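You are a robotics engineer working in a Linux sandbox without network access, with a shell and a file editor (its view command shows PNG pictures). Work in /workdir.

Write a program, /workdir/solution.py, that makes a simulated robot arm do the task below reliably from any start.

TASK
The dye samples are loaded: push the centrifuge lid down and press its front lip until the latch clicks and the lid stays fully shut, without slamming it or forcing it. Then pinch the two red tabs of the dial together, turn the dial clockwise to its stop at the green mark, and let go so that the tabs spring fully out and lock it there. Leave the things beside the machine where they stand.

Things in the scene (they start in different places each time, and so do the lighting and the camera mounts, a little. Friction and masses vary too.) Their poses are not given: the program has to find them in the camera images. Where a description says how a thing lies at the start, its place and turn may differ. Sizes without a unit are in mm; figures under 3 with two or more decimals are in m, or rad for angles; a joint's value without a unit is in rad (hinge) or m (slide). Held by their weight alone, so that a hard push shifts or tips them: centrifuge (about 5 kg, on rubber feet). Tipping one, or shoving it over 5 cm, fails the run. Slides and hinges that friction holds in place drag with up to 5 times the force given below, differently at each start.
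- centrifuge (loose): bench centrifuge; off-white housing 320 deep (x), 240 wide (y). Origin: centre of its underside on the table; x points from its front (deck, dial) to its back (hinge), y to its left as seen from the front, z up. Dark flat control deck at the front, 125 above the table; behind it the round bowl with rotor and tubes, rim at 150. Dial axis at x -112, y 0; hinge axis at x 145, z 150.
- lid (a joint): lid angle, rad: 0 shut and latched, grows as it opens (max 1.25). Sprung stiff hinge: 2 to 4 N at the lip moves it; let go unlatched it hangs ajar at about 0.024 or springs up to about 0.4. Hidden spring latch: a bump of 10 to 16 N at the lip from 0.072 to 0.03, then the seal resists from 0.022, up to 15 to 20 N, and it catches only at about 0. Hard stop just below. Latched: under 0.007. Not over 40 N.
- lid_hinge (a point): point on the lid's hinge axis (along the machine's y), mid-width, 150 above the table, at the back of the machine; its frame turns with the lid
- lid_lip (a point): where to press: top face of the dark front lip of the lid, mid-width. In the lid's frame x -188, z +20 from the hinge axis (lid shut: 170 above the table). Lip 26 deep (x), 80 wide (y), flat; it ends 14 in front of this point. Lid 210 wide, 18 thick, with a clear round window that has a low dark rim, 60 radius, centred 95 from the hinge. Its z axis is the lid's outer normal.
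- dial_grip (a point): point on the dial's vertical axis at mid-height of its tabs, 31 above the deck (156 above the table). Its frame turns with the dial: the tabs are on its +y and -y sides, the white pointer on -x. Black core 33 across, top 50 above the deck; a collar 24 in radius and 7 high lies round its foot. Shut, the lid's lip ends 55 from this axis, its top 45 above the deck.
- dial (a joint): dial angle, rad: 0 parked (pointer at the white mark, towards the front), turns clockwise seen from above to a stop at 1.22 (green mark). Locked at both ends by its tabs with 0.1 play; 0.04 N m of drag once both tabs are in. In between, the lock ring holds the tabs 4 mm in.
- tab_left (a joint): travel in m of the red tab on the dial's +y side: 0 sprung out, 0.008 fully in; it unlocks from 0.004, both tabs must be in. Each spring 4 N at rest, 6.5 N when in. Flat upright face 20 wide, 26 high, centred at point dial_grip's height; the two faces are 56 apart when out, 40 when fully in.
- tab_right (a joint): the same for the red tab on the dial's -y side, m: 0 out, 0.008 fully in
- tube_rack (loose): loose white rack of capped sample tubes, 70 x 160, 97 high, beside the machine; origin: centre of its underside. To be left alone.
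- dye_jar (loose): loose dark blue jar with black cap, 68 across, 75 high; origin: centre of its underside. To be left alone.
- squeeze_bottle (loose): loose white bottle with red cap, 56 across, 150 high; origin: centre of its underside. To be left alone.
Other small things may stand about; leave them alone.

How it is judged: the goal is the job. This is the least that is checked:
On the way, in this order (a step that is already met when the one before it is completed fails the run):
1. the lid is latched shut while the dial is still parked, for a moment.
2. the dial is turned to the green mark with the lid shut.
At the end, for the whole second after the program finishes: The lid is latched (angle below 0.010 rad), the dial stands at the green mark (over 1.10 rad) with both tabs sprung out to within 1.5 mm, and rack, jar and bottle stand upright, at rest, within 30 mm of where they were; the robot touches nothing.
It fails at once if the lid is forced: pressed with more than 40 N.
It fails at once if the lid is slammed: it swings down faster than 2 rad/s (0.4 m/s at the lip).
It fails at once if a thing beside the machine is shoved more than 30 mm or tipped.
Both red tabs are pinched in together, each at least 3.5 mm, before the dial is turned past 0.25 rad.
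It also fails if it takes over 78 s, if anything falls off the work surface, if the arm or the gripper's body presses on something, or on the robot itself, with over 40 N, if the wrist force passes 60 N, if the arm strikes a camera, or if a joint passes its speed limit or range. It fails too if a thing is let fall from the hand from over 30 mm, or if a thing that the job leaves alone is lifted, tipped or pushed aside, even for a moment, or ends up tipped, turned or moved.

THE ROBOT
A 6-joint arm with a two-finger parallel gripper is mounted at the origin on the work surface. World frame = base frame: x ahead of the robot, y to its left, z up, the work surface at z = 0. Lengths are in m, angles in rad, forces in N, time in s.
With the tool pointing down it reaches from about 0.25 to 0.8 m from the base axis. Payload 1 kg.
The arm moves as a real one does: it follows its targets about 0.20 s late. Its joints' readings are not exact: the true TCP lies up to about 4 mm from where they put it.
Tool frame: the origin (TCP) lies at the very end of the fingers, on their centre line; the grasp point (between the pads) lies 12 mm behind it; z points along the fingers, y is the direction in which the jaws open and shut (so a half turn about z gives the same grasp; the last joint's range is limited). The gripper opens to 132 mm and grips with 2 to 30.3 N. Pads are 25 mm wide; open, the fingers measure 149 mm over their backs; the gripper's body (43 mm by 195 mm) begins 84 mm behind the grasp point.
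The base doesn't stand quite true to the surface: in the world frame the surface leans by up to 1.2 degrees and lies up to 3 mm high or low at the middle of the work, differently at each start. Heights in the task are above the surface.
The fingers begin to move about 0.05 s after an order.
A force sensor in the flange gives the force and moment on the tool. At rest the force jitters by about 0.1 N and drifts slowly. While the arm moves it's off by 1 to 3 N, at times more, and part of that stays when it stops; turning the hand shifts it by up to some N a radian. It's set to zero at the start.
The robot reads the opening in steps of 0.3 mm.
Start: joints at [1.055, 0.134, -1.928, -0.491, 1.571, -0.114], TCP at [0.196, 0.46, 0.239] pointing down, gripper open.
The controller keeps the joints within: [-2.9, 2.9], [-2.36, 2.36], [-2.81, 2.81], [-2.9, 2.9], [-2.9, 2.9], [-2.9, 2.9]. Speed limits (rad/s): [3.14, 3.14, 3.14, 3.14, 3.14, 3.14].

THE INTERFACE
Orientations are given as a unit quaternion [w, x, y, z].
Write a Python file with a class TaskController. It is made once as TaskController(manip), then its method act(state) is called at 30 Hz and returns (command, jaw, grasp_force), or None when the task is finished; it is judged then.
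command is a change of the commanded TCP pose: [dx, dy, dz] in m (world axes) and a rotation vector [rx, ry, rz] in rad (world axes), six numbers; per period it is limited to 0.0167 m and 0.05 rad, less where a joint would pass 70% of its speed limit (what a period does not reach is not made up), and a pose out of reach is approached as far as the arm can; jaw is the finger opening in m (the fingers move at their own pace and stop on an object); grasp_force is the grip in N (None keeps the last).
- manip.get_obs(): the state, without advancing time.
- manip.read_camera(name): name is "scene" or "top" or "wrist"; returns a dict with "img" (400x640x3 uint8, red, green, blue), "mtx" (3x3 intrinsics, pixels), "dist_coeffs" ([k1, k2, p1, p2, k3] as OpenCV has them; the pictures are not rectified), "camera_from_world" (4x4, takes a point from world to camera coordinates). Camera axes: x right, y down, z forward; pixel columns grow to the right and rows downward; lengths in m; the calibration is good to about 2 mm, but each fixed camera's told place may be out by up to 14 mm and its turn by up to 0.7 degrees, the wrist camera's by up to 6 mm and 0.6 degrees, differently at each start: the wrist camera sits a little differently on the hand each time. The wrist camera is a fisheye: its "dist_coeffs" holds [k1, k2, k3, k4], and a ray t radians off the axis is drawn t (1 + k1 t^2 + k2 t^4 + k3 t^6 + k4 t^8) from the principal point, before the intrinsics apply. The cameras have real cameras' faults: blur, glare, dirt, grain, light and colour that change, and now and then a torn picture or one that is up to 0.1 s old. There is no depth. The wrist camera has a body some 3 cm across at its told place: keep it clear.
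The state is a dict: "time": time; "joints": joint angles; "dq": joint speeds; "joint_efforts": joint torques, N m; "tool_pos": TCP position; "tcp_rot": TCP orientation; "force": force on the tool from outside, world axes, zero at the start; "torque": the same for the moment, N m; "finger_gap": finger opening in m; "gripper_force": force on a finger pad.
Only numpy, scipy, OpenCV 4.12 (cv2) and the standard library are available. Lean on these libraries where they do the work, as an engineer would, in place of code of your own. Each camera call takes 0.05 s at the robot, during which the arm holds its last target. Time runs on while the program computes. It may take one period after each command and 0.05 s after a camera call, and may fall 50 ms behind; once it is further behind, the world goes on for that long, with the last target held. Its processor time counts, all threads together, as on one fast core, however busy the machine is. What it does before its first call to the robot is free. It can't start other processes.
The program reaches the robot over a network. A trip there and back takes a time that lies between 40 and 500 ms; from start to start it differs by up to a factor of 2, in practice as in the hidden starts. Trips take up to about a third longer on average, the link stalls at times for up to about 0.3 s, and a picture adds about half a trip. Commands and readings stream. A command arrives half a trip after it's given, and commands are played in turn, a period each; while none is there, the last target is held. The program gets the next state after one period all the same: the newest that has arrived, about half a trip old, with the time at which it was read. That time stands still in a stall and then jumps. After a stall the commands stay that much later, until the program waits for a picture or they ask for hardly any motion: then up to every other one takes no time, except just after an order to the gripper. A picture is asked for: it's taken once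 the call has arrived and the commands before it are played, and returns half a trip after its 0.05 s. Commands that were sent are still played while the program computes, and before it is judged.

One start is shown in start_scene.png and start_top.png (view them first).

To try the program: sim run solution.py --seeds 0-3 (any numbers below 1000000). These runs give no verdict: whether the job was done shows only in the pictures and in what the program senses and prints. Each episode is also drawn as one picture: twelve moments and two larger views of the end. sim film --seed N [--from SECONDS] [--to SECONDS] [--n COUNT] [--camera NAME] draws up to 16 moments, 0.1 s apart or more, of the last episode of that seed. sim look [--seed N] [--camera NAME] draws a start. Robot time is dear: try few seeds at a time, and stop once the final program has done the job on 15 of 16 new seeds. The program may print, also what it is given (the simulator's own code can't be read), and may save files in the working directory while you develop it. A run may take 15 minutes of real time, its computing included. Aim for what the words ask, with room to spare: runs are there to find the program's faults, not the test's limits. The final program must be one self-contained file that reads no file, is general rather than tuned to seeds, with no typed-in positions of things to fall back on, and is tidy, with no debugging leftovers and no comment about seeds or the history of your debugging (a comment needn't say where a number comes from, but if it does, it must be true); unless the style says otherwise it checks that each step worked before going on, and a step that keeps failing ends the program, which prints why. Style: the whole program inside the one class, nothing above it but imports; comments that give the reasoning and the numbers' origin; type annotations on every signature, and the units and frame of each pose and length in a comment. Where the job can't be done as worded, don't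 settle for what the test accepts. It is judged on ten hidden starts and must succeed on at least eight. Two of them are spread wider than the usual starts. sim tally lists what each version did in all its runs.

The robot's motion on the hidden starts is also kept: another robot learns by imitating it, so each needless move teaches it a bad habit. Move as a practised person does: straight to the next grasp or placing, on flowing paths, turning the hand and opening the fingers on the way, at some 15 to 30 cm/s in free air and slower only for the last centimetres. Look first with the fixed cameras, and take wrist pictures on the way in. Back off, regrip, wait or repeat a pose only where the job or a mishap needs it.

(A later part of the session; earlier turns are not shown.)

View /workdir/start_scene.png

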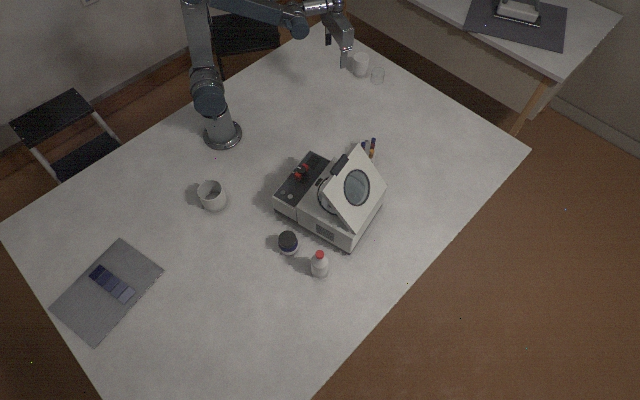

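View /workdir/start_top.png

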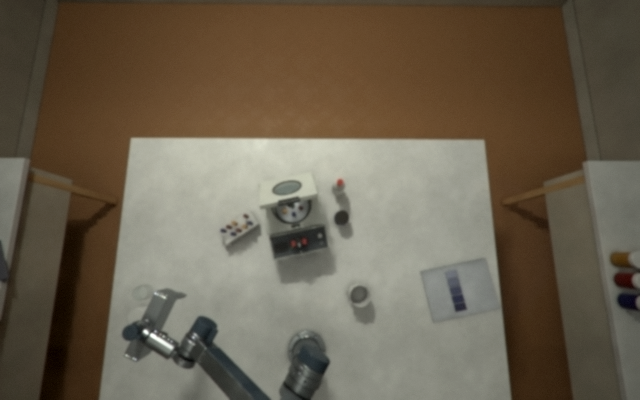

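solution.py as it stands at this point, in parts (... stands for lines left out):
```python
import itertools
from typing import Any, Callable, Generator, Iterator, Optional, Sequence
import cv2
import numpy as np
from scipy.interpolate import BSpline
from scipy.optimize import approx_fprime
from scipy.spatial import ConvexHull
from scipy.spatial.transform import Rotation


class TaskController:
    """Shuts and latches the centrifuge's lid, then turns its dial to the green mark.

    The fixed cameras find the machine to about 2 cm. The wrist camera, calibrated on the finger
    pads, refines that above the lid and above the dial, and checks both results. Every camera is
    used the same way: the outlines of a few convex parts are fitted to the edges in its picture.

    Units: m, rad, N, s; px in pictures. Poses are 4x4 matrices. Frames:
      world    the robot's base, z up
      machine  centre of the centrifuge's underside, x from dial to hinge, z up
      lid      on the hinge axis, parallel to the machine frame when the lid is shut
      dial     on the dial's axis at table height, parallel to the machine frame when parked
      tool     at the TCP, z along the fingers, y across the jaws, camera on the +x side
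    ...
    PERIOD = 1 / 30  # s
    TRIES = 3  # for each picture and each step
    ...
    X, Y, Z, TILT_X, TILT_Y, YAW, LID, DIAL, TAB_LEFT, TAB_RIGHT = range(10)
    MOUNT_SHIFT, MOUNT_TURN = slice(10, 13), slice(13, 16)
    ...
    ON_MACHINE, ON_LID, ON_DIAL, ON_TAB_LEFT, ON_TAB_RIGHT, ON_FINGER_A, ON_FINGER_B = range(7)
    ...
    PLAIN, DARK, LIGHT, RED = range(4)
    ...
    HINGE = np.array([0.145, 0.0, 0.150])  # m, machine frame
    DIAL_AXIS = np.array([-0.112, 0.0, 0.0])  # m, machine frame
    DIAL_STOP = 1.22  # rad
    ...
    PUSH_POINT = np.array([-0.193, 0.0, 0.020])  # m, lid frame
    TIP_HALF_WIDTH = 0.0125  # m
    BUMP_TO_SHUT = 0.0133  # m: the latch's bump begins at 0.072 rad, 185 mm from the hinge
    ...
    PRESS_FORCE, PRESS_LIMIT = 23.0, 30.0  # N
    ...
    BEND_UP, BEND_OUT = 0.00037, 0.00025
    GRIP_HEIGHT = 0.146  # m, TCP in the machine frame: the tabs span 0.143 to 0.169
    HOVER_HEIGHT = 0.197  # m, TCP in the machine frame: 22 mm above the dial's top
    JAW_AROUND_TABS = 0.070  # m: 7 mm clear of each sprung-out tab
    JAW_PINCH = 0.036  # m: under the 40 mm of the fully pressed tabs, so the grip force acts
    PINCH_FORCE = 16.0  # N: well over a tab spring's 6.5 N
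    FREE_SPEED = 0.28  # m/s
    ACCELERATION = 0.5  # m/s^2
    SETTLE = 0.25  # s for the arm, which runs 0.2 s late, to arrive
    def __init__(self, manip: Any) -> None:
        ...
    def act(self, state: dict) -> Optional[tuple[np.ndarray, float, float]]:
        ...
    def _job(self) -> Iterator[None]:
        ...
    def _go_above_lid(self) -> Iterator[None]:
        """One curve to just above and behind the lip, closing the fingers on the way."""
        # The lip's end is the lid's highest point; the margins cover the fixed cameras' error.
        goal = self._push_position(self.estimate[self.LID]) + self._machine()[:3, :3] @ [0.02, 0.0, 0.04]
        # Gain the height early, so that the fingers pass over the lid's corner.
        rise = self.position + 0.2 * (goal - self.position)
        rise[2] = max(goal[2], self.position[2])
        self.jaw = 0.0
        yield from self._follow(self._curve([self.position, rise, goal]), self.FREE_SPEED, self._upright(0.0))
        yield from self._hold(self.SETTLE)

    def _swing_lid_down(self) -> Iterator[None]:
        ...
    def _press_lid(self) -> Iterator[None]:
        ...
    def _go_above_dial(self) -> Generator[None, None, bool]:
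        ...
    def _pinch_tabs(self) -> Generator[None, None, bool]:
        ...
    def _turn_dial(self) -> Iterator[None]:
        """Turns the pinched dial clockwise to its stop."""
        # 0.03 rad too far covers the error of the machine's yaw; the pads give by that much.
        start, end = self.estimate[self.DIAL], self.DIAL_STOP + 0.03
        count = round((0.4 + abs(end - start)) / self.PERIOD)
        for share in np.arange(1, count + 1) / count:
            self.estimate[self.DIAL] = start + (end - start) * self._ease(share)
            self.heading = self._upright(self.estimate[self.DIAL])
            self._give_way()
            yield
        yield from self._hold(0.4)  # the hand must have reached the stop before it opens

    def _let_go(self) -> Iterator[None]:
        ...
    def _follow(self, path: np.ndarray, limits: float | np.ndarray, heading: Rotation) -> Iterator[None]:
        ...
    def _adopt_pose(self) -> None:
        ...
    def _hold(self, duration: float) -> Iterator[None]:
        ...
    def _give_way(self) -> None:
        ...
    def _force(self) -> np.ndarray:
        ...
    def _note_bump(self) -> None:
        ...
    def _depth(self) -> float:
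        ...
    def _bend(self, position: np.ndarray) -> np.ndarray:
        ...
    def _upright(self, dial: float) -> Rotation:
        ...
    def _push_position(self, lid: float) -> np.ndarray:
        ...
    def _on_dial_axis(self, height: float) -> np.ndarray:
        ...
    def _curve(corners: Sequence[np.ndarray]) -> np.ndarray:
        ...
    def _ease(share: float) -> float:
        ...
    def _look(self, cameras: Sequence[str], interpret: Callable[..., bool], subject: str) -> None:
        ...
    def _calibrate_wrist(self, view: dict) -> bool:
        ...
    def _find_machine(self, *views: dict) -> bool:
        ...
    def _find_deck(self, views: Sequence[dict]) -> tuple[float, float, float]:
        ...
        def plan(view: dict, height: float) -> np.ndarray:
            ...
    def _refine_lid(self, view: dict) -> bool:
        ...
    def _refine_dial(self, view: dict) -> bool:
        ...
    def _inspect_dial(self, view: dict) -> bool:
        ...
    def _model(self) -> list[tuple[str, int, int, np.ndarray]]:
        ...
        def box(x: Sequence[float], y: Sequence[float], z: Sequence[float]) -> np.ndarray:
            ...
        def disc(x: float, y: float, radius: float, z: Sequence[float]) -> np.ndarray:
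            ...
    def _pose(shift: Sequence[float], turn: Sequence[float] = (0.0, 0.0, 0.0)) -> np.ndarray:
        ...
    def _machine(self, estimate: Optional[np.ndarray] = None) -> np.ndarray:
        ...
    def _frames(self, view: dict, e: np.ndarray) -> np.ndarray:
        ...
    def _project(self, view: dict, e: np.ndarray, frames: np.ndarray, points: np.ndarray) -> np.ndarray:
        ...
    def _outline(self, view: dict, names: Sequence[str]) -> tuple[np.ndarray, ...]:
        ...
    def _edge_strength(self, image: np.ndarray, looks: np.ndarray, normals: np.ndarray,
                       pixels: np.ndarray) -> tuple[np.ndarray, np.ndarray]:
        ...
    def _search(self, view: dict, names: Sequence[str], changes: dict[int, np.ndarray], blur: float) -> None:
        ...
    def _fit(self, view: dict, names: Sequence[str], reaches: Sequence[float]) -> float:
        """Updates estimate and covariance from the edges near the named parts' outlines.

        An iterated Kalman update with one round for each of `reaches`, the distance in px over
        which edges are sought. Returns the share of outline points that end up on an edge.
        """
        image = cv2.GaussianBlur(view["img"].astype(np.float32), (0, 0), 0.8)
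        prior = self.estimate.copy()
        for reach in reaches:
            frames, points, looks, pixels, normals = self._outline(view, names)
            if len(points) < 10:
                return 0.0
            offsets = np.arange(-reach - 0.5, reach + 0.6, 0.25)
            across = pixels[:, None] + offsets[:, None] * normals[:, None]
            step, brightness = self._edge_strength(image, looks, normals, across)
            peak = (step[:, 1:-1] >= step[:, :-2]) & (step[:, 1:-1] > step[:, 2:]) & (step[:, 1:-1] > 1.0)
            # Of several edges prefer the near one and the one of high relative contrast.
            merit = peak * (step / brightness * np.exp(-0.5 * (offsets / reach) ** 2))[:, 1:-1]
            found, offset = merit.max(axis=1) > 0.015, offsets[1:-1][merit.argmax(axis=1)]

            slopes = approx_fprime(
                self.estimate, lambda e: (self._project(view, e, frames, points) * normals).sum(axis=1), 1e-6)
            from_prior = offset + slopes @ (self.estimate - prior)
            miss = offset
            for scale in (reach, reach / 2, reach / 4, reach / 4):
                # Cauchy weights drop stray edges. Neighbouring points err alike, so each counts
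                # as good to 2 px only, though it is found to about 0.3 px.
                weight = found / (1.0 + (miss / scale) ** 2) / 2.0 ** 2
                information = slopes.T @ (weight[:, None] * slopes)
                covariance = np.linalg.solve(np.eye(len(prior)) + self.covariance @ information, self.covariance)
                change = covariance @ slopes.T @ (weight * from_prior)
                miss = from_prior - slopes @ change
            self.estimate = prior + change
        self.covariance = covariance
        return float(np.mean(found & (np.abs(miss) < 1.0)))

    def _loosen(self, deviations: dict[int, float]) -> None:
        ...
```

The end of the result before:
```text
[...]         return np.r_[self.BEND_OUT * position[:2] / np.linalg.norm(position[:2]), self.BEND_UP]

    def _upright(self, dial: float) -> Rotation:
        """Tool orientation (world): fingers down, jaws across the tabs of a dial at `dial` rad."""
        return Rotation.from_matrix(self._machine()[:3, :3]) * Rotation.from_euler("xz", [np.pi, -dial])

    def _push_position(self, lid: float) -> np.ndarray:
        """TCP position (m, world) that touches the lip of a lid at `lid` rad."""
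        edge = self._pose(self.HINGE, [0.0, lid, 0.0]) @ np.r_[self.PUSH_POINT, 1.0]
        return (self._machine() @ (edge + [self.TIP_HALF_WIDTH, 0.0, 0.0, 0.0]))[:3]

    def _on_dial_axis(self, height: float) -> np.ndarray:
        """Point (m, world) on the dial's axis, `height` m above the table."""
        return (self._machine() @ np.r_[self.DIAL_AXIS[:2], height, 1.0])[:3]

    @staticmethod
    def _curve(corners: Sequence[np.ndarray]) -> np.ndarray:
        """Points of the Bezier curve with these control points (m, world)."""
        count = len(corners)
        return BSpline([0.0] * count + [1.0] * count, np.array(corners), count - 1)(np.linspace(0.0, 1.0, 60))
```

```bash
cd /workdir; python3 - <<'E'
s=open('solution.py').read()
def rep(a,b):
    global s
    assert s.count(a)==1,a
    s=s.replace(a,b)
rep('''            slopes = approx_fprime(
                self.estimate, lambda e: (self._project(view, e, frames, points) * normals).sum(axis=1), 1e-6)''','''            def along_normals(e: np.ndarray) -> np.ndarray:
                return (self._project(view, e, frames, points) * normals).sum(axis=1)

            slopes = approx_fprime(self.estimate, along_normals, 1e-6)''')
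rep('''    pads, refines that above the lid and above the dial, and checks both results. Every camera is
    used the same way: the outlines of a few convex parts are fitted to the edges in its picture.
''','''    pads, refines that above the lid and above the dial. Every camera is used the same way: the
    outlines of a few convex parts are fitted to the edges in its picture. The latch is checked
    by touch, the pinch by the fingers' gap, and the dial's lock by a last picture.
''')
rep("the pads give by that much","the grip gives by that much")
rep("        # The lip's end is the lid's highest point; the margins cover the fixed cameras' error.\n","        # 20 mm behind and 40 mm above the touch: room for the fixed cameras' error.\n")
open('solution.py','w').write(s)
E
sed -n 345,620p solution.py; sim run solution.py --seeds 100-103
```

```text
        return BSpline([0.0] * count + [1.0] * count, np.array(corners), count - 1)(np.linspace(0.0, 1.0, 60))

    @staticmethod
    def _ease(share: float) -> float:
        """Maps 0..1 to 0..1, starting and ending at rest."""
        return share * share * (3.0 - 2.0 * share)

    # ---------------------------------------------------------------- what each picture is for

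    def _look(self, cameras: Sequence[str], interpret: Callable[..., bool], subject: str) -> None:
        """Takes pictures until `interpret` accepts them; rejected ones leave the estimate as it was."""
        estimate, covariance = self.estimate, self.covariance
        for _ in range(self.TRIES):
            self.estimate, self.covariance = estimate.copy(), covariance.copy()
            views = [dict(self.manip.read_camera(name), wrist=name == "wrist") for name in cameras]
            self.state = self.manip.get_obs()
            # The controller drops what it can't reach. That shows as an arm at rest off its target.
            off_target = np.linalg.norm(self.state["tool_pos"] - self.position)
            if np.abs(self.state["dq"]).max() < 0.03 and off_target > 0.006:
                self._adopt_pose()
            if interpret(*views):
                return
        raise RuntimeError(f"cannot make out {subject} in the {' or '.join(cameras)} camera")

    def _calibrate_wrist(self, view: dict) -> bool:
        """Finds how the camera really sits on the hand from where it sees the pads."""
        turn = Rotation.from_quat(self.state["tcp_rot"], scalar_first=True).as_rotvec()
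        self.camera_from_tool = view["camera_from_world"] @ self._pose(self.state["tool_pos"], turn)
        across, shifts = self.MOUNT_SHIFT.start, np.arange(-0.008, 0.0081, 0.002)
        self._search(view, ["pad"], {across: shifts, across + 1: shifts}, 2.5)
        return self._fit(view, ["pad"], (10, 6, 3, 2)) > 0.6

    def _find_machine(self, *views: dict) -> bool:
        """From the fixed cameras: the machine's place and the lid's angle. One good view is enough."""
        start, covariance = self.estimate.copy(), self.covariance
        start[[self.X, self.Y, self.YAW]] = self._find_deck(views)
        start[self.LID] = 0.9  # from here the search below spans 0.4 rad to fully open
        names = ["deck", "button", "tab", "slot", "bowl", "rim", "window", "lip"]
        # Each camera may misplace the machine by over 2 cm, so each gets a fit of its own.
        shifts, angles = np.arange(-0.035, 0.036, 0.005), np.arange(-0.5, 0.36, 0.05)
        fits = []
        for view in views:
            self.estimate, self.covariance = start.copy(), covariance.copy()
            self._loosen({self.X: 0.02, self.Y: 0.02, self.YAW: 0.1, self.LID: 0.1})
            self._search(view, names, {self.X: shifts, self.Y: shifts, self.LID: angles}, 1.0)
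            if self._fit(view, names, (4, 3, 2, 2)) > 0.5:
                fits.append(self.estimate)
        if fits:
            self.estimate, self.covariance = np.mean(fits, axis=0), covariance
        return bool(fits)

    def _find_deck(self, views: Sequence[dict]) -> tuple[float, float, float]:
        """Searches the arm's reach for a dark rectangle of the deck's size with red in its middle.

        Returns the machine's x, y (m) and yaw (rad) in the world.
        """
        cell = 0.006  # m, of a plan of the table: rows along x, columns along y
        xs, ys = np.arange(0.1, 0.85, cell), np.arange(-0.55, 0.55, cell)

        def plan(view: dict, height: float) -> np.ndarray:
            """The picture laid onto the plane at `height` m; logarithms take out the exposure."""
            points = np.stack(np.meshgrid(xs, ys, [height], [1.0], indexing="ij"), axis=-1).squeeze()
            # Lens distortion is small beside the error of the told pose, and is left out here.
            rays = points @ (view["mtx"] @ view["camera_from_world"][:3]).T
            pixels = (rays[..., :2] / rays[..., 2:]).astype(np.float32)
            colour = cv2.remap(view["img"], pixels, None, cv2.INTER_LINEAR, borderMode=cv2.BORDER_REPLICATE)
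            return np.log(colour.astype(np.float32) + 10.0)

        greys, red = [plan(view, 0.125).mean(axis=2) for view in views], 0.0
        for view in views:
            redness = plan(view, 0.16) @ [1.0, -1.0, 0.0]
            near, around = (cv2.GaussianBlur(redness, (0, 0), radius / cell) for radius in (0.018, 0.045))
            red = red + np.maximum(near - around, 0.0)

        dx, dy = cell * np.mgrid[-24:25, -24:25]
        found = []
        for yaw in np.radians(np.arange(-80.0, 81.0, 5.0)):  # the front faces the robot
            # Distance outside the deck's plate, 88 x 224 mm.
            outside = np.maximum(np.abs(dx * np.cos(yaw) + dy * np.sin(yaw)) - 0.044,
                                 np.abs(dy * np.cos(yaw) - dx * np.sin(yaw)) - 0.112)
            plate, border = (outside < 0.0) & (outside > -0.02), (outside > 0.0) & (outside < 0.015)
            for grey in greys:
                score = red * cv2.filter2D(grey, -1, border / border.sum() - plate / plate.sum())
                row, column = np.unravel_index(score.argmax(), score.shape)
                found.append((score[row, column], xs[row], ys[column], yaw))
        _, x, y, yaw = max(found)
        # The plate's centre is 109 mm in front of the machine's.
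        return x + 0.109 * np.cos(yaw), y + 0.109 * np.sin(yaw), yaw

    def _refine_lid(self, view: dict) -> bool:
        """From above the lip: the machine's full pose and the lid's angle."""
        # The surface lies up to 3 mm high or low and leans by up to 0.02 rad.
        self._loosen({self.X: 0.015, self.Y: 0.015, self.Z: 0.003, self.TILT_X: 0.01, self.TILT_Y: 0.01,
                      self.YAW: 0.03, self.LID: 0.05})
        shifts = np.arange(-0.03, 0.031, 0.004)
        self._search(view, ["deck", "rim", "lip"], {self.X: shifts, self.Y: shifts}, 3.0)
        return self._fit(view, ["deck", "button", "rim", "window", "lip"], (12, 8, 4, 3, 2)) > 0.45

    def _refine_dial(self, view: dict) -> bool:
        """From above the dial: where its axis is, and whether the lid has stayed shut."""
        # The arm's own error differs a little from place to place.
        self._loosen({self.X: 0.0015, self.Y: 0.0015, self.Z: 0.001, self.YAW: 0.004, self.DIAL: 0.03})
        self.estimate[self.LID] = 0.0
        self.covariance[self.LID, :] = self.covariance[:, self.LID] = 0.0
        if self._fit(view, ["deck", "button", "tab"], (8, 4, 2)) < 0.4:
            return False
        self._loosen({self.LID: 0.1})
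        self._search(view, ["rim", "window", "lip"], {self.LID: np.arange(0.0, 0.5, 0.015)}, 2.0)
        return self._fit(view, ["rim", "window", "lip"], (6, 3, 2)) > 0.3

    def _inspect_dial(self, view: dict) -> bool:
        """After letting go: the dial's angle and the travel of its tabs."""
        self._loosen({self.X: 0.0015, self.Y: 0.0015, self.Z: 0.001, self.YAW: 0.004})
        if self._fit(view, ["deck", "button", "lip"], (8, 4, 2)) < 0.4:
            return False
        self._loosen({self.DIAL: 0.1, self.TAB_LEFT: 0.003, self.TAB_RIGHT: 0.003})
        angles = np.arange(0.0, self.DIAL_STOP + 0.03, 0.04)
        self._search(view, ["tab"], {self.DIAL: angles - self.estimate[self.DIAL]}, 3.0)
        return self._fit(view, ["tab"], (10, 6, 3, 2)) > 0.4

    # ---------------------------------------------------------------- fitting outlines to a picture

    def _model(self) -> list[tuple[str, int, int, np.ndarray]]:
        """The convex parts as (name, frame, look, corners in m in that frame), nearest first.

        All cameras look down, so one order of depth serves for all. Sizes below are in mm: those
        the task doesn't give were measured in wrist pictures.
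        """
        def box(x: Sequence[float], y: Sequence[float], z: Sequence[float]) -> np.ndarray:
            return np.array(list(itertools.product(x, y, z))) / 1000

        def disc(x: float, y: float, radius: float, z: Sequence[float]) -> np.ndarray:
            angles = np.radians(np.arange(10, 360, 20))  # the window's rim has 18 sides
            return np.vstack([box([x + radius * np.cos(a)], [y + radius * np.sin(a)], z) for a in angles])

        return [
            # A finger's frame is the tool's, moved across to the face of its pad.
            ("pad", self.ON_FINGER_A, self.DARK, box([-11.2, 11.2], [0.1, 3.4], [-51.4, -1.5])),
            ("pad", self.ON_FINGER_B, self.DARK, box([-11.2, 11.2], [-0.1, -2.2], [-51.4, -1.5])),
            ("finger", self.ON_FINGER_A, self.PLAIN, box([-13, 13], [2, 10], [-90, 1])),
            ("finger", self.ON_FINGER_B, self.PLAIN, box([-13, 13], [-2, -10], [-90, 1])),
            # The lip is narrower where it lies on the lid; the seam hides where its halves meet.
            ("seam", self.ON_LID, self.PLAIN, box([-194, -187], [-36, 36], [19])),
            ("lip", self.ON_LID, self.DARK, box([-190, -179], [-36.8, 36.8], [18, 20])),
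            ("lip", self.ON_LID, self.DARK, box([-201.3, -190], [-39.5, 39.5], [6, 17])),
            ("window", self.ON_LID, self.LIGHT, disc(-95, 0, 52.5, [21])),
            ("rim", self.ON_LID, self.DARK, disc(-95, 0, 57.4, [18, 22])),
            ("lid", self.ON_LID, self.PLAIN, box([-190, 0], [-105, 105], [0, 18])),
            ("core", self.ON_DIAL, self.PLAIN, disc(0, 0, 17, [135, 175])),
            ("tab", self.ON_TAB_LEFT, self.RED, box([-9.6, 9.6], [12, 27.8], [143, 169])),
            ("tab", self.ON_TAB_RIGHT, self.RED, box([-9.6, 9.6], [-12, -27.8], [143, 169])),
            ("bowl", self.ON_MACHINE, self.DARK, disc(50.4, 0, 83.2, [154])),
            ("slot", self.ON_MACHINE, self.DARK, box([-48.1, -36.6], [-17.5, 17.5], [151])),
            ("housing", self.ON_MACHINE, self.PLAIN, box([-52, 160], [-120, 120], [125, 150])),
            ("button", self.ON_MACHINE, self.LIGHT, disc(-99.8, -87.4, 9.3, [129.3])),
            ("deck", self.ON_MACHINE, self.DARK, box([-152.3, -64.8], [-112.3, 112.3], [124.5])),
        ]

    @staticmethod
    def _pose(shift: Sequence[float], turn: Sequence[float] = (0.0, 0.0, 0.0)) -> np.ndarray:
        """4x4 pose from a shift (m) and a rotation vector (rad), both in the parent frame."""
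        pose = np.eye(4)
        pose[:3, :3], pose[:3, 3] = cv2.Rodrigues(np.array(turn, dtype=float))[0], shift
        return pose

    def _machine(self, estimate: Optional[np.ndarray] = None) -> np.ndarray:
        """The machine's pose in the world (m) by `estimate`, or by the present one."""
        e = self.estimate if estimate is None else estimate
        tilted = self._pose(e[:3], [e[self.TILT_X], e[self.TILT_Y], 0.0])
        return tilted @ self._pose(np.zeros(3), [0.0, 0.0, e[self.YAW]])

    def _frames(self, view: dict, e: np.ndarray) -> np.ndarray:
        """Poses (m) of the parts' frames in the camera's frame, by the estimate `e`."""
        mount = self._pose(e[self.MOUNT_SHIFT], e[self.MOUNT_TURN]) if view["wrist"] else np.eye(4)
        machine = mount @ view["camera_from_world"] @ self._machine(e)
        lid = machine @ self._pose(self.HINGE, [0.0, e[self.LID], 0.0])
        dial = machine @ self._pose(self.DIAL_AXIS, [0.0, 0.0, -e[self.DIAL]])
        tool, half_gap = mount @ self.camera_from_tool, self.state["finger_gap"] / 2
        sliding = np.array([dial, dial, tool, tool])
        sliding[:, :, 3] += sliding[:, :, 1] * [[-e[self.TAB_LEFT]], [e[self.TAB_RIGHT]], [half_gap], [-half_gap]]
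        return np.array([machine, lid, dial, *sliding])

    def _project(self, view: dict, e: np.ndarray, frames: np.ndarray, points: np.ndarray) -> np.ndarray:
        """Pixels of `points` (m, each in its own one of `frames`), by the estimate `e`."""
        poses = self._frames(view, e)[frames]
        rays = np.einsum("nij,nj->ni", poses[:, :3, :3], points) + poses[:, :3, 3]
        if view["wrist"]:
            return cv2.fisheye.distortPoints((rays[:, :2] / rays[:, 2:])[None], view["mtx"], view["dist_coeffs"])[0]
        return cv2.projectPoints(rays, np.zeros(3), np.zeros(3), view["mtx"], view["dist_coeffs"])[0][:, 0]

    def _outline(self, view: dict, names: Sequence[str]) -> tuple[np.ndarray, ...]:
        """Points along the visible outlines of the named parts.

        Returns each point's frame, place (m, in that frame), look, pixel and outward normal.
        """
        poses = self._frames(view, self.estimate)
        focal = view["mtx"][0, 0]
        spacing, margin = (6.0, 2.5) if view["wrist"] else (2.5, 0.5)  # px
        nearer, rows = [], []
        for name, frame, look, corners in self.parts:
            if frame >= self.ON_FINGER_A and not view["wrist"]:
                continue
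            rays = corners @ poses[frame, :3, :3].T + poses[frame, :3, 3]
            flat = focal * rays[:, :2] / rays[:, 2:]
            hull = ConvexHull(flat)
            if name in names:
                ring = np.r_[hull.vertices, hull.vertices[0]]
                length = np.r_[0.0, np.cumsum(np.linalg.norm(np.diff(flat[ring], axis=0), axis=1))]
                marks = np.arange(spacing / 2, length[-1], spacing)
                side = np.searchsorted(length, marks) - 1
                step = corners[ring[side + 1]] - corners[ring[side]]
                points = corners[ring[side]] + step * ((marks - length[side]) / np.diff(length)[side])[:, None]
                rays = points @ poses[frame, :3, :3].T + poses[frame, :3, 3]
                spots = np.c_[focal * rays[:, :2] / rays[:, 2:], np.ones(len(rays))]
                seen = np.ones(len(points), dtype=bool)
                for cover in nearer:
                    seen &= (spots @ cover.T).max(axis=1) > margin
                rows.append(np.c_[np.full((len(points), 2), (frame, look)), points, step][seen])
            if look != self.LIGHT:  # window and button lie within the parts that carry them
                nearer.append(hull.equations)
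        table = np.vstack(rows)
        if not len(table):
            raise RuntimeError("the centrifuge is hidden from the camera")
        frames, looks, points = table[:, 0].astype(int), table[:, 1].astype(int), table[:, 2:5]
        pixels = self._project(view, self.estimate, frames, points)
        along = self._project(view, self.estimate, frames, points + 0.01 * table[:, 5:]) - pixels
        normals = along[:, ::-1] * [1.0, -1.0] / np.linalg.norm(along, axis=1, keepdims=True)
        inside = ((pixels > 3) & (pixels < np.array(view["img"].shape[1::-1]) - 4)).all(axis=1)
        return frames[inside], points[inside], looks[inside], pixels[inside], normals[inside]

    def _edge_strength(self, image: np.ndarray, looks: np.ndarray, normals: np.ndarray,
                       pixels: np.ndarray) -> tuple[np.ndarray, np.ndarray]:
        """How much the picture looks like each outline point's edge at its row of `pixels`.

        Returns the step in grey levels over 1 px along the normal, and the brightness there.
        """
        half = 0.5 * normals[:, None].astype(np.float32)
        inner, outer = (cv2.remap(image, pixels.astype(np.float32) + side, None, cv2.INTER_LINEAR,
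                                  borderMode=cv2.BORDER_REPLICATE) for side in (-half, half))
        weights = np.zeros((4, 3), np.float32)  # of red, green and blue: an edge of that look is positive
        weights[self.DARK], weights[self.LIGHT], weights[self.RED] = 1 / 3, -1 / 3, (-1.0, 0.5, 0.5)
        # The 10 levels added keep the grain of black areas from counting as contrast.
        return ((outer - inner) @ weights[looks, :, None])[..., 0], (outer + inner) @ weights[self.DARK] / 2 + 10.0

    def _search(self, view: dict, names: Sequence[str], changes: dict[int, np.ndarray], blur: float) -> None:
        """Tries all combinations of `changes` to the estimate (m or rad) and keeps the best.

        `blur` (px) widens the picture's edges so that the grid can't step over them.
        """
        frames, points, looks, pixels, normals = self._outline(view, names)
        if not len(points):
            return
        # The changes act almost independently on the pixels, so their effects are simply added.
        tried = pixels[:, None].astype(np.float32)
        for index, values in changes.items():
            unit = np.eye(len(self.estimate))[index]
            moves = [self._project(view, self.estimate + value * unit, frames, points) - pixels for value in values]
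            tried = (tried[:, :, None] + np.stack(moves, axis=1, dtype=np.float32)[:, None]).reshape(len(points), -1, 2)
        image = cv2.GaussianBlur(view["img"].astype(np.float32), (0, 0), blur)
        step, brightness = self._edge_strength(image, looks, normals, tried)
        # Saturating the contrast lets many fair edges outvote a few strong ones.
        best = np.tanh(5.0 * blur * step / brightness).sum(axis=0).argmax()
        self.estimate[list(changes)] += list(itertools.product(*changes.values()))[best]

    def _fit(self, view: dict, names: Sequence[str], reaches: Sequence[float]) -> float:
        """Updates estimate and covariance from the edges near the named parts' outlines.

        An iterated Kalman update with one round for each of `reaches`, the distance in px over
        which edges are sought. Returns the share of outline points that end up on an edge.
        """
        image = cv2.GaussianBlur(view["img"].astype(np.float32), (0, 0), 0.8)
        prior = self.estimate.copy()
        for reach in reaches:
            frames, points, looks, pixels, normals = self._outline(view, names)
            if len(points) < 10:
                return 0.0
seed 100: ran (17.42 s, 0.72 s of it while the program computed)
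  peaks (forces smoothed over 0.04 s; joint_speed as a share of its limit): {'wrist_N': 23.82, 'joint_speed': 0.35}
  printed:
    Done: the lid is latched and the dial locked at 1.23 rad.
seed 101: ran (18.5 s, 0.28 s of it while the program computed)
  peaks (forces smoothed over 0.04 s; joint_speed as a share of its limit): {'wrist_N': 24.07, 'joint_speed': 0.36}
  printed:
    Done: the lid is latched and the dial locked at 1.22 rad.
seed 102: ran (15.24 s, 0.33 s of it while the program computed)
  peaks (forces smoothed over 0.04 s; joint_speed as a share of its limit): {'wrist_N': 22.96, 'joint_speed': 0.35}
  printed:
    Done: the lid is latched and the dial locked at 1.22 rad.
seed 103: ran (16.75 s, 0.35 s of it while the program computed)
  peaks (forces smoothed over 0.04 s; joint_speed as a share of its limit): {'wrist_N': 24.02, 'joint_speed': 0.36}
  printed:
    Done: the lid is latched and the dial locked at 1.22 rad.
seed 100 drawn, picture: /workdir/pics/film_32_100.png
seed 101 drawn, picture: /workdir/pics/film_32_101.png
seed 102 drawn, picture: /workdir/pics/film_32_102.png
seed 103 drawn, picture: /workdir/pics/film_32_103.png
4 run
```

```bash
cd /workdir; sim run solution.py --seeds 104-109 | grep -v "drawn\|printed"; sim run solution.py --seeds 110-115 | grep -v "drawn\|printed"; python3 - <<'E'
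import cv2,glob,numpy as np
T=[];U=[]
for s in range(100,116):
    im=cv2.imread(sorted(glob.glob('pics/film_*_%d.png'%s))[-1]); w=im[675:,:600][30:400,20:500].copy(); cv2.putText(w,str(s),(400,30),0,.8,(0,255,0),2); T.append(w)
    U.append(cv2.resize(np.hstack([im[50:170,100:220],im[500:620,1000:1120]]),None,fx=2,fy=2,interpolation=cv2.INTER_CUBIC))
for n,A in(('m.png',T),('m2.png',U)): cv2.imwrite(n,np.vstack([np.hstack(A[i:i+4]) for i in range(0,16,4)]))
E
```

View /workdir/m.png

View /workdir/m2.png

```text
seed 104: ran (15.45 s, 0.67 s of it while the program computed)
  peaks (forces smoothed over 0.04 s; joint_speed as a share of its limit): {'wrist_N': 23.82, 'joint_speed': 0.35}
    Done: the lid is latched and the dial locked at 1.22 rad.
seed 105: ran (16.84 s, 0.71 s of it while the program computed)
  peaks (forces smoothed over 0.04 s; joint_speed as a share of its limit): {'wrist_N': 23.96, 'joint_speed': 0.35}
    Done: the lid is latched and the dial locked at 1.22 rad.
seed 106: ran (16.72 s, 0.72 s of it while the program computed)
  peaks (forces smoothed over 0.04 s; joint_speed as a share of its limit): {'wrist_N': 23.09, 'joint_speed': 0.36}
    Done: the lid is latched and the dial locked at 1.22 rad.
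seed 107: ran (16.15 s, 1.04 s of it while the program computed)
  peaks (forces smoothed over 0.04 s; joint_speed as a share of its limit): {'wrist_N': 22.99, 'joint_speed': 0.35}
    Done: the lid is latched and the dial locked at 1.23 rad.
seed 108: ran (16.68 s, 0.33 s of it while the program computed)
  peaks (forces smoothed over 0.04 s; joint_speed as a share of its limit): {'wrist_N': 24.11, 'joint_speed': 0.35}
    Done: the lid is latched and the dial locked at 1.22 rad.
seed 109: ran (17.02 s, 0.41 s of it while the program computed)
  peaks (forces smoothed over 0.04 s; joint_speed as a share of its limit): {'wrist_N': 24.62, 'joint_speed': 0.35}
    Done: the lid is latched and the dial locked at 1.23 rad.
6 run
seed 110: ran (17.11 s, 0.38 s of it while the program computed)
  peaks (forces smoothed over 0.04 s; joint_speed as a share of its limit): {'wrist_N': 24.0, 'joint_speed': 0.36}
    Done: the lid is latched and the dial locked at 1.23 rad.
seed 111: ran (15.81 s, 0.72 s of it while the program computed)
  peaks (forces smoothed over 0.04 s; joint_speed as a share of its limit): {'wrist_N': 23.21, 'joint_speed': 0.36}
    Done: the lid is latched and the dial locked at 1.22 rad.
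seed 112: ran (17.99 s, 0.42 s of it while the program computed)
  peaks (forces smoothed over 0.04 s; joint_speed as a share of its limit): {'wrist_N': 23.64, 'joint_speed': 0.36}
    Done: the lid is latched and the dial locked at 1.22 rad.
seed 113: ran (17.07 s, 0.55 s of it while the program computed)
  peaks (forces smoothed over 0.04 s; joint_speed as a share of its limit): {'wrist_N': 23.48, 'joint_speed': 0.35}
    Done: the lid is latched and the dial locked at 1.23 rad.
seed 114: ran (16.66 s, 0.6 s of it while the program computed)
  peaks (forces smoothed over 0.04 s; joint_speed as a share of its limit): {'wrist_N': 23.91, 'joint_speed': 0.36}
    Done: the lid is latched and the dial locked at 1.22 rad.
seed 115: ran (16.19 s, 0.64 s of it while the program computed)
  peaks (forces smoothed over 0.04 s; joint_speed as a share of its limit): {'wrist_N': 23.74, 'joint_speed': 0.35}
    Done: the lid is latched and the dial locked at 1.22 rad.
6 run
```

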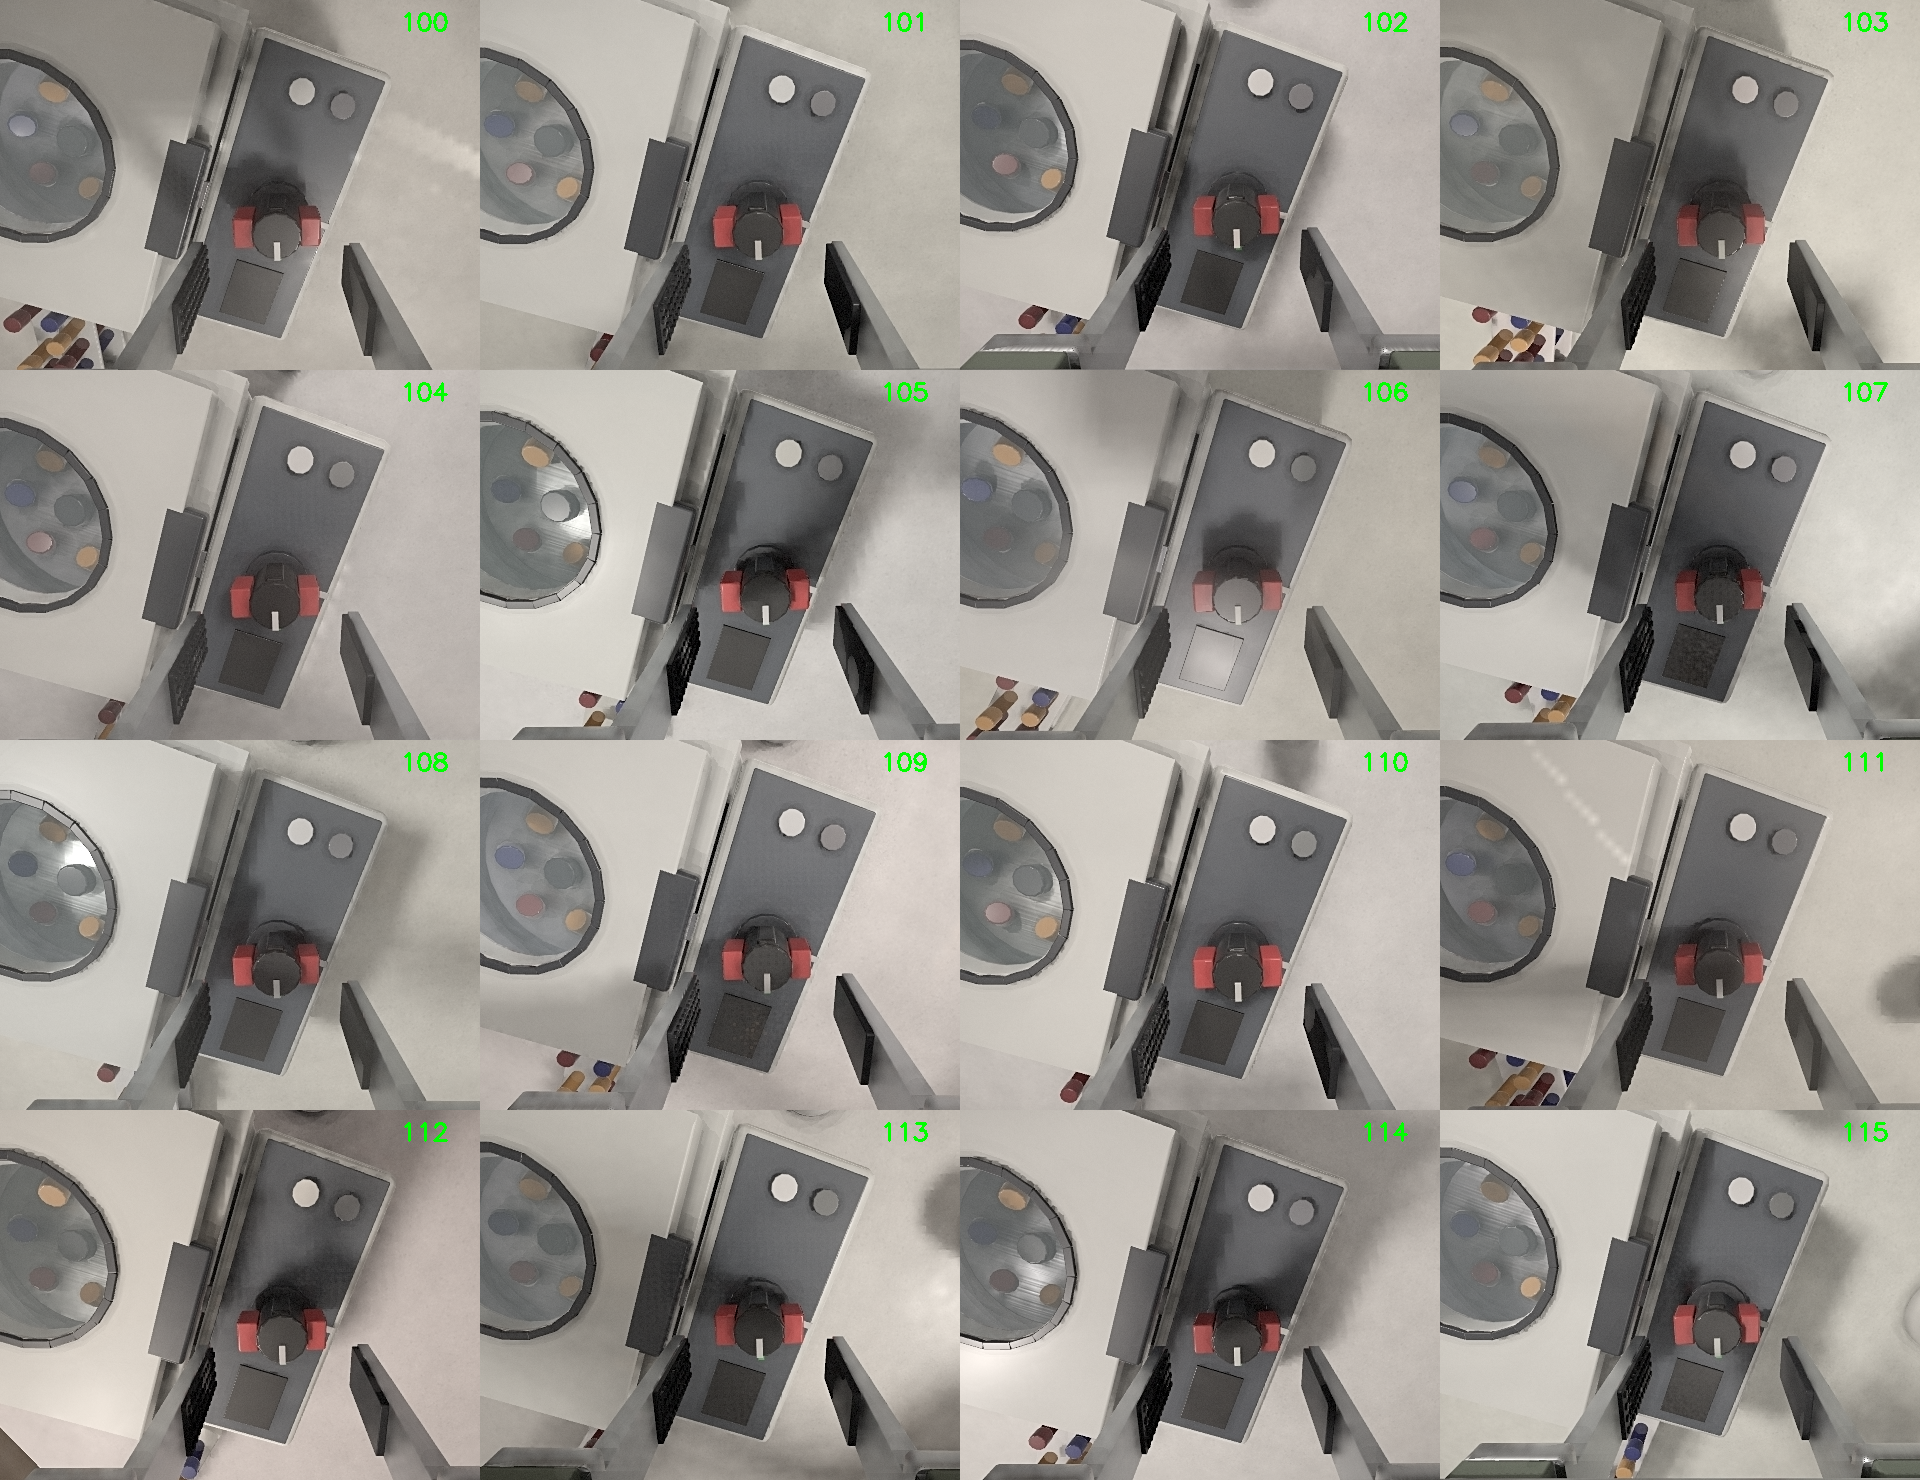

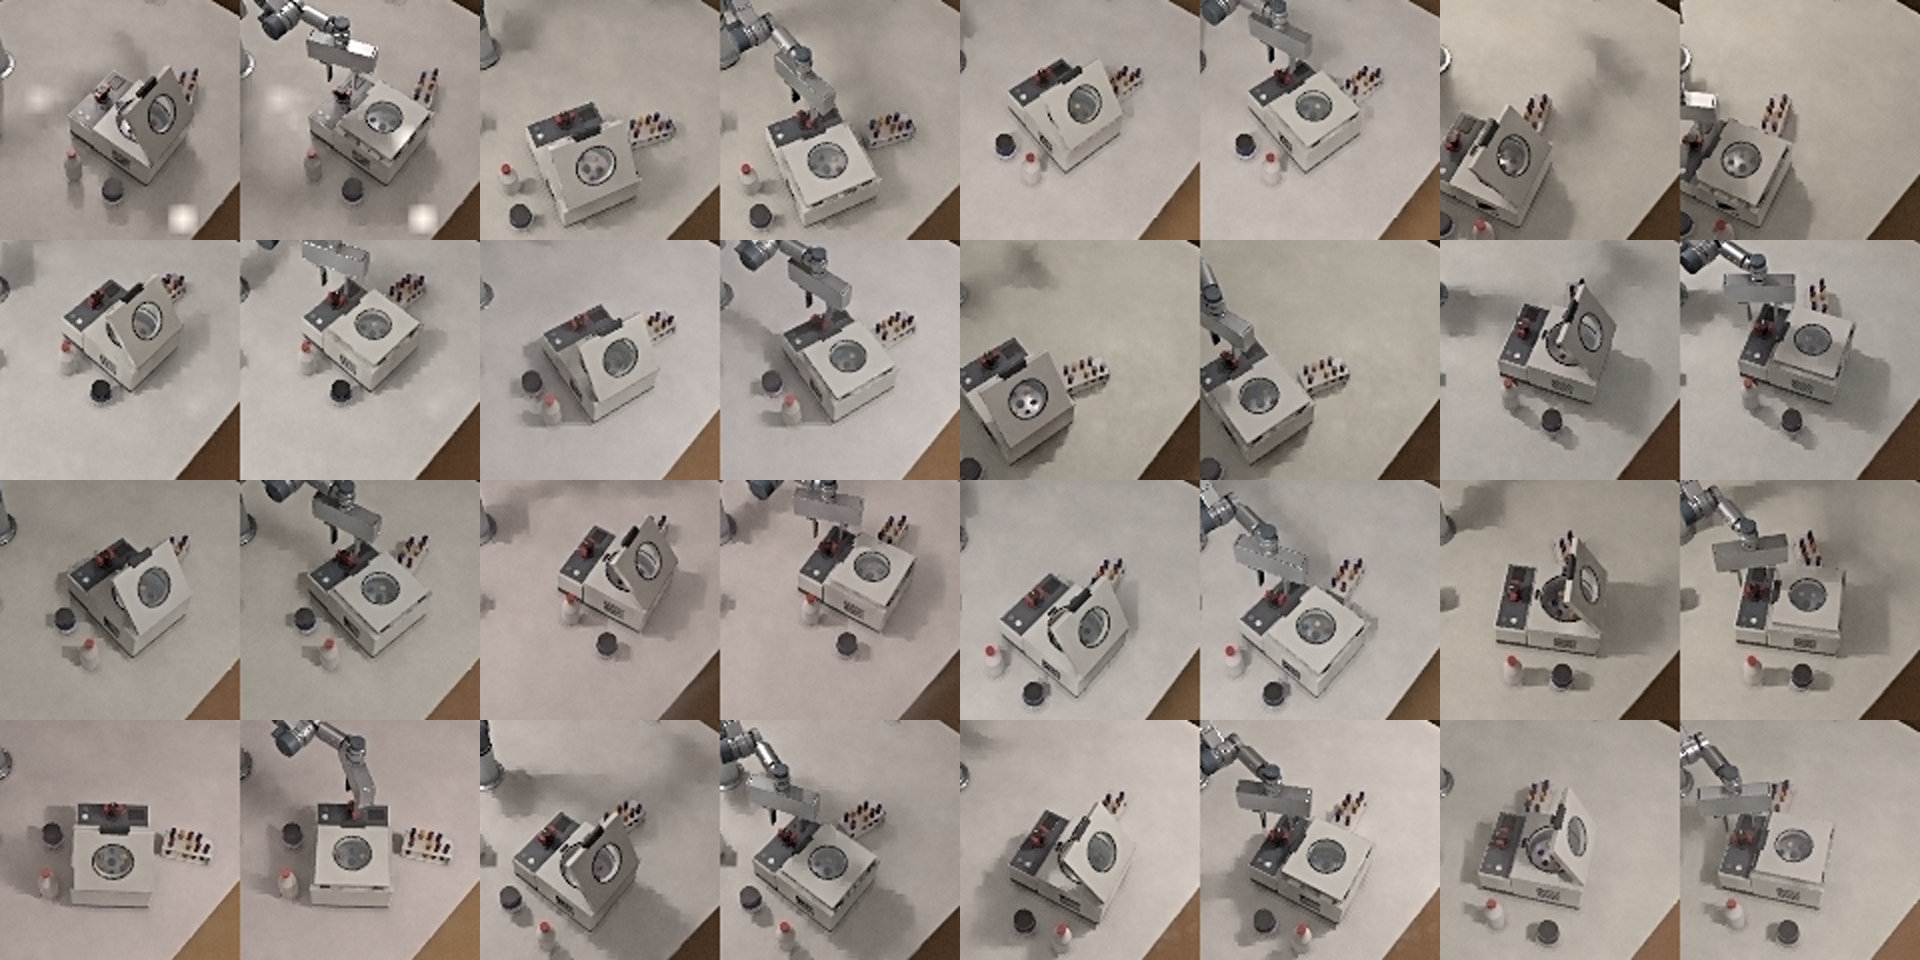

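```bash
cd /workdir; python3 - <<'E'
import pickle,glob,numpy as np
m=[]
for f in sorted(glob.glob('data/r_*.pkl')):
    log,_=pickle.load(open(f,'rb')); L=[l[3] for l in log if l[0] in('_swing_lid_down','_press_lid')]
    t,i=np.unique([s['time'] for s in L],return_index=True); p=np.array([s['tool_pos'] for s in L])[i]
    m.append((np.linalg.norm(p[2:]-p[:-2],axis=1)/(t[2:]-t[:-2])).max())
print(np.round(m,2))
E
sim tally | cut -c1-200 | tail -40; rm -f m.png m2.png m_*.png; grep -n -i "seed\|open(" solution.py
```

```text
[0.17 0.17 0.18 0.17 0.17 0.16 0.16 0.16 0.16 0.16 0.17 0.16 0.17 0.16
 0.18]
version 1, dev/grab.py: 12 runs, on seeds 0-11; peak wrist force 0 N, highest fall 0 mm, largest shift of a thing to be left alone 0 mm
version 2, dev/survey.py: 1 runs, on seeds 0; peak wrist force 47 N, highest fall 0 mm, largest shift of a thing to be left alone 0 mm
version 3, dev/logged.py: 1 runs, on seeds 0; peak wrist force 25 N, highest fall 0 mm, largest shift of a thing to be left alone 0 mm
version 4, dev/logged.py: 2 runs, on seeds 1-2; peak wrist force 30 N, highest fall 0 mm, largest shift of a thing to be left alone 0 mm
version 5, dev/logged.py: 4 runs, on seeds 3-6; peak wrist force 43 N, highest fall 0 mm, largest shift of a thing to be left alone 0 mm
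version 6, dev/logged.py: 2 runs, on seeds 7-8; peak wrist force 24 N, highest fall 0 mm, largest shift of a thing to be left alone 0 mm
version 7, dev/logged.py: 4 runs, on seeds 9-12; peak wrist force 25 N, highest fall 0 mm, largest shift of a thing to be left alone 0 mm
version 8, dev/logged.py: 2 runs, on seeds 13-14; peak wrist force 23 N, highest fall 0 mm, largest shift of a thing to be left alone 0 mm
version 9, solution.py as it stands: 16 runs, on seeds 100-115; peak wrist force 25 N, highest fall 0 mm, largest shift of a thing to be left alone 0 mm
```

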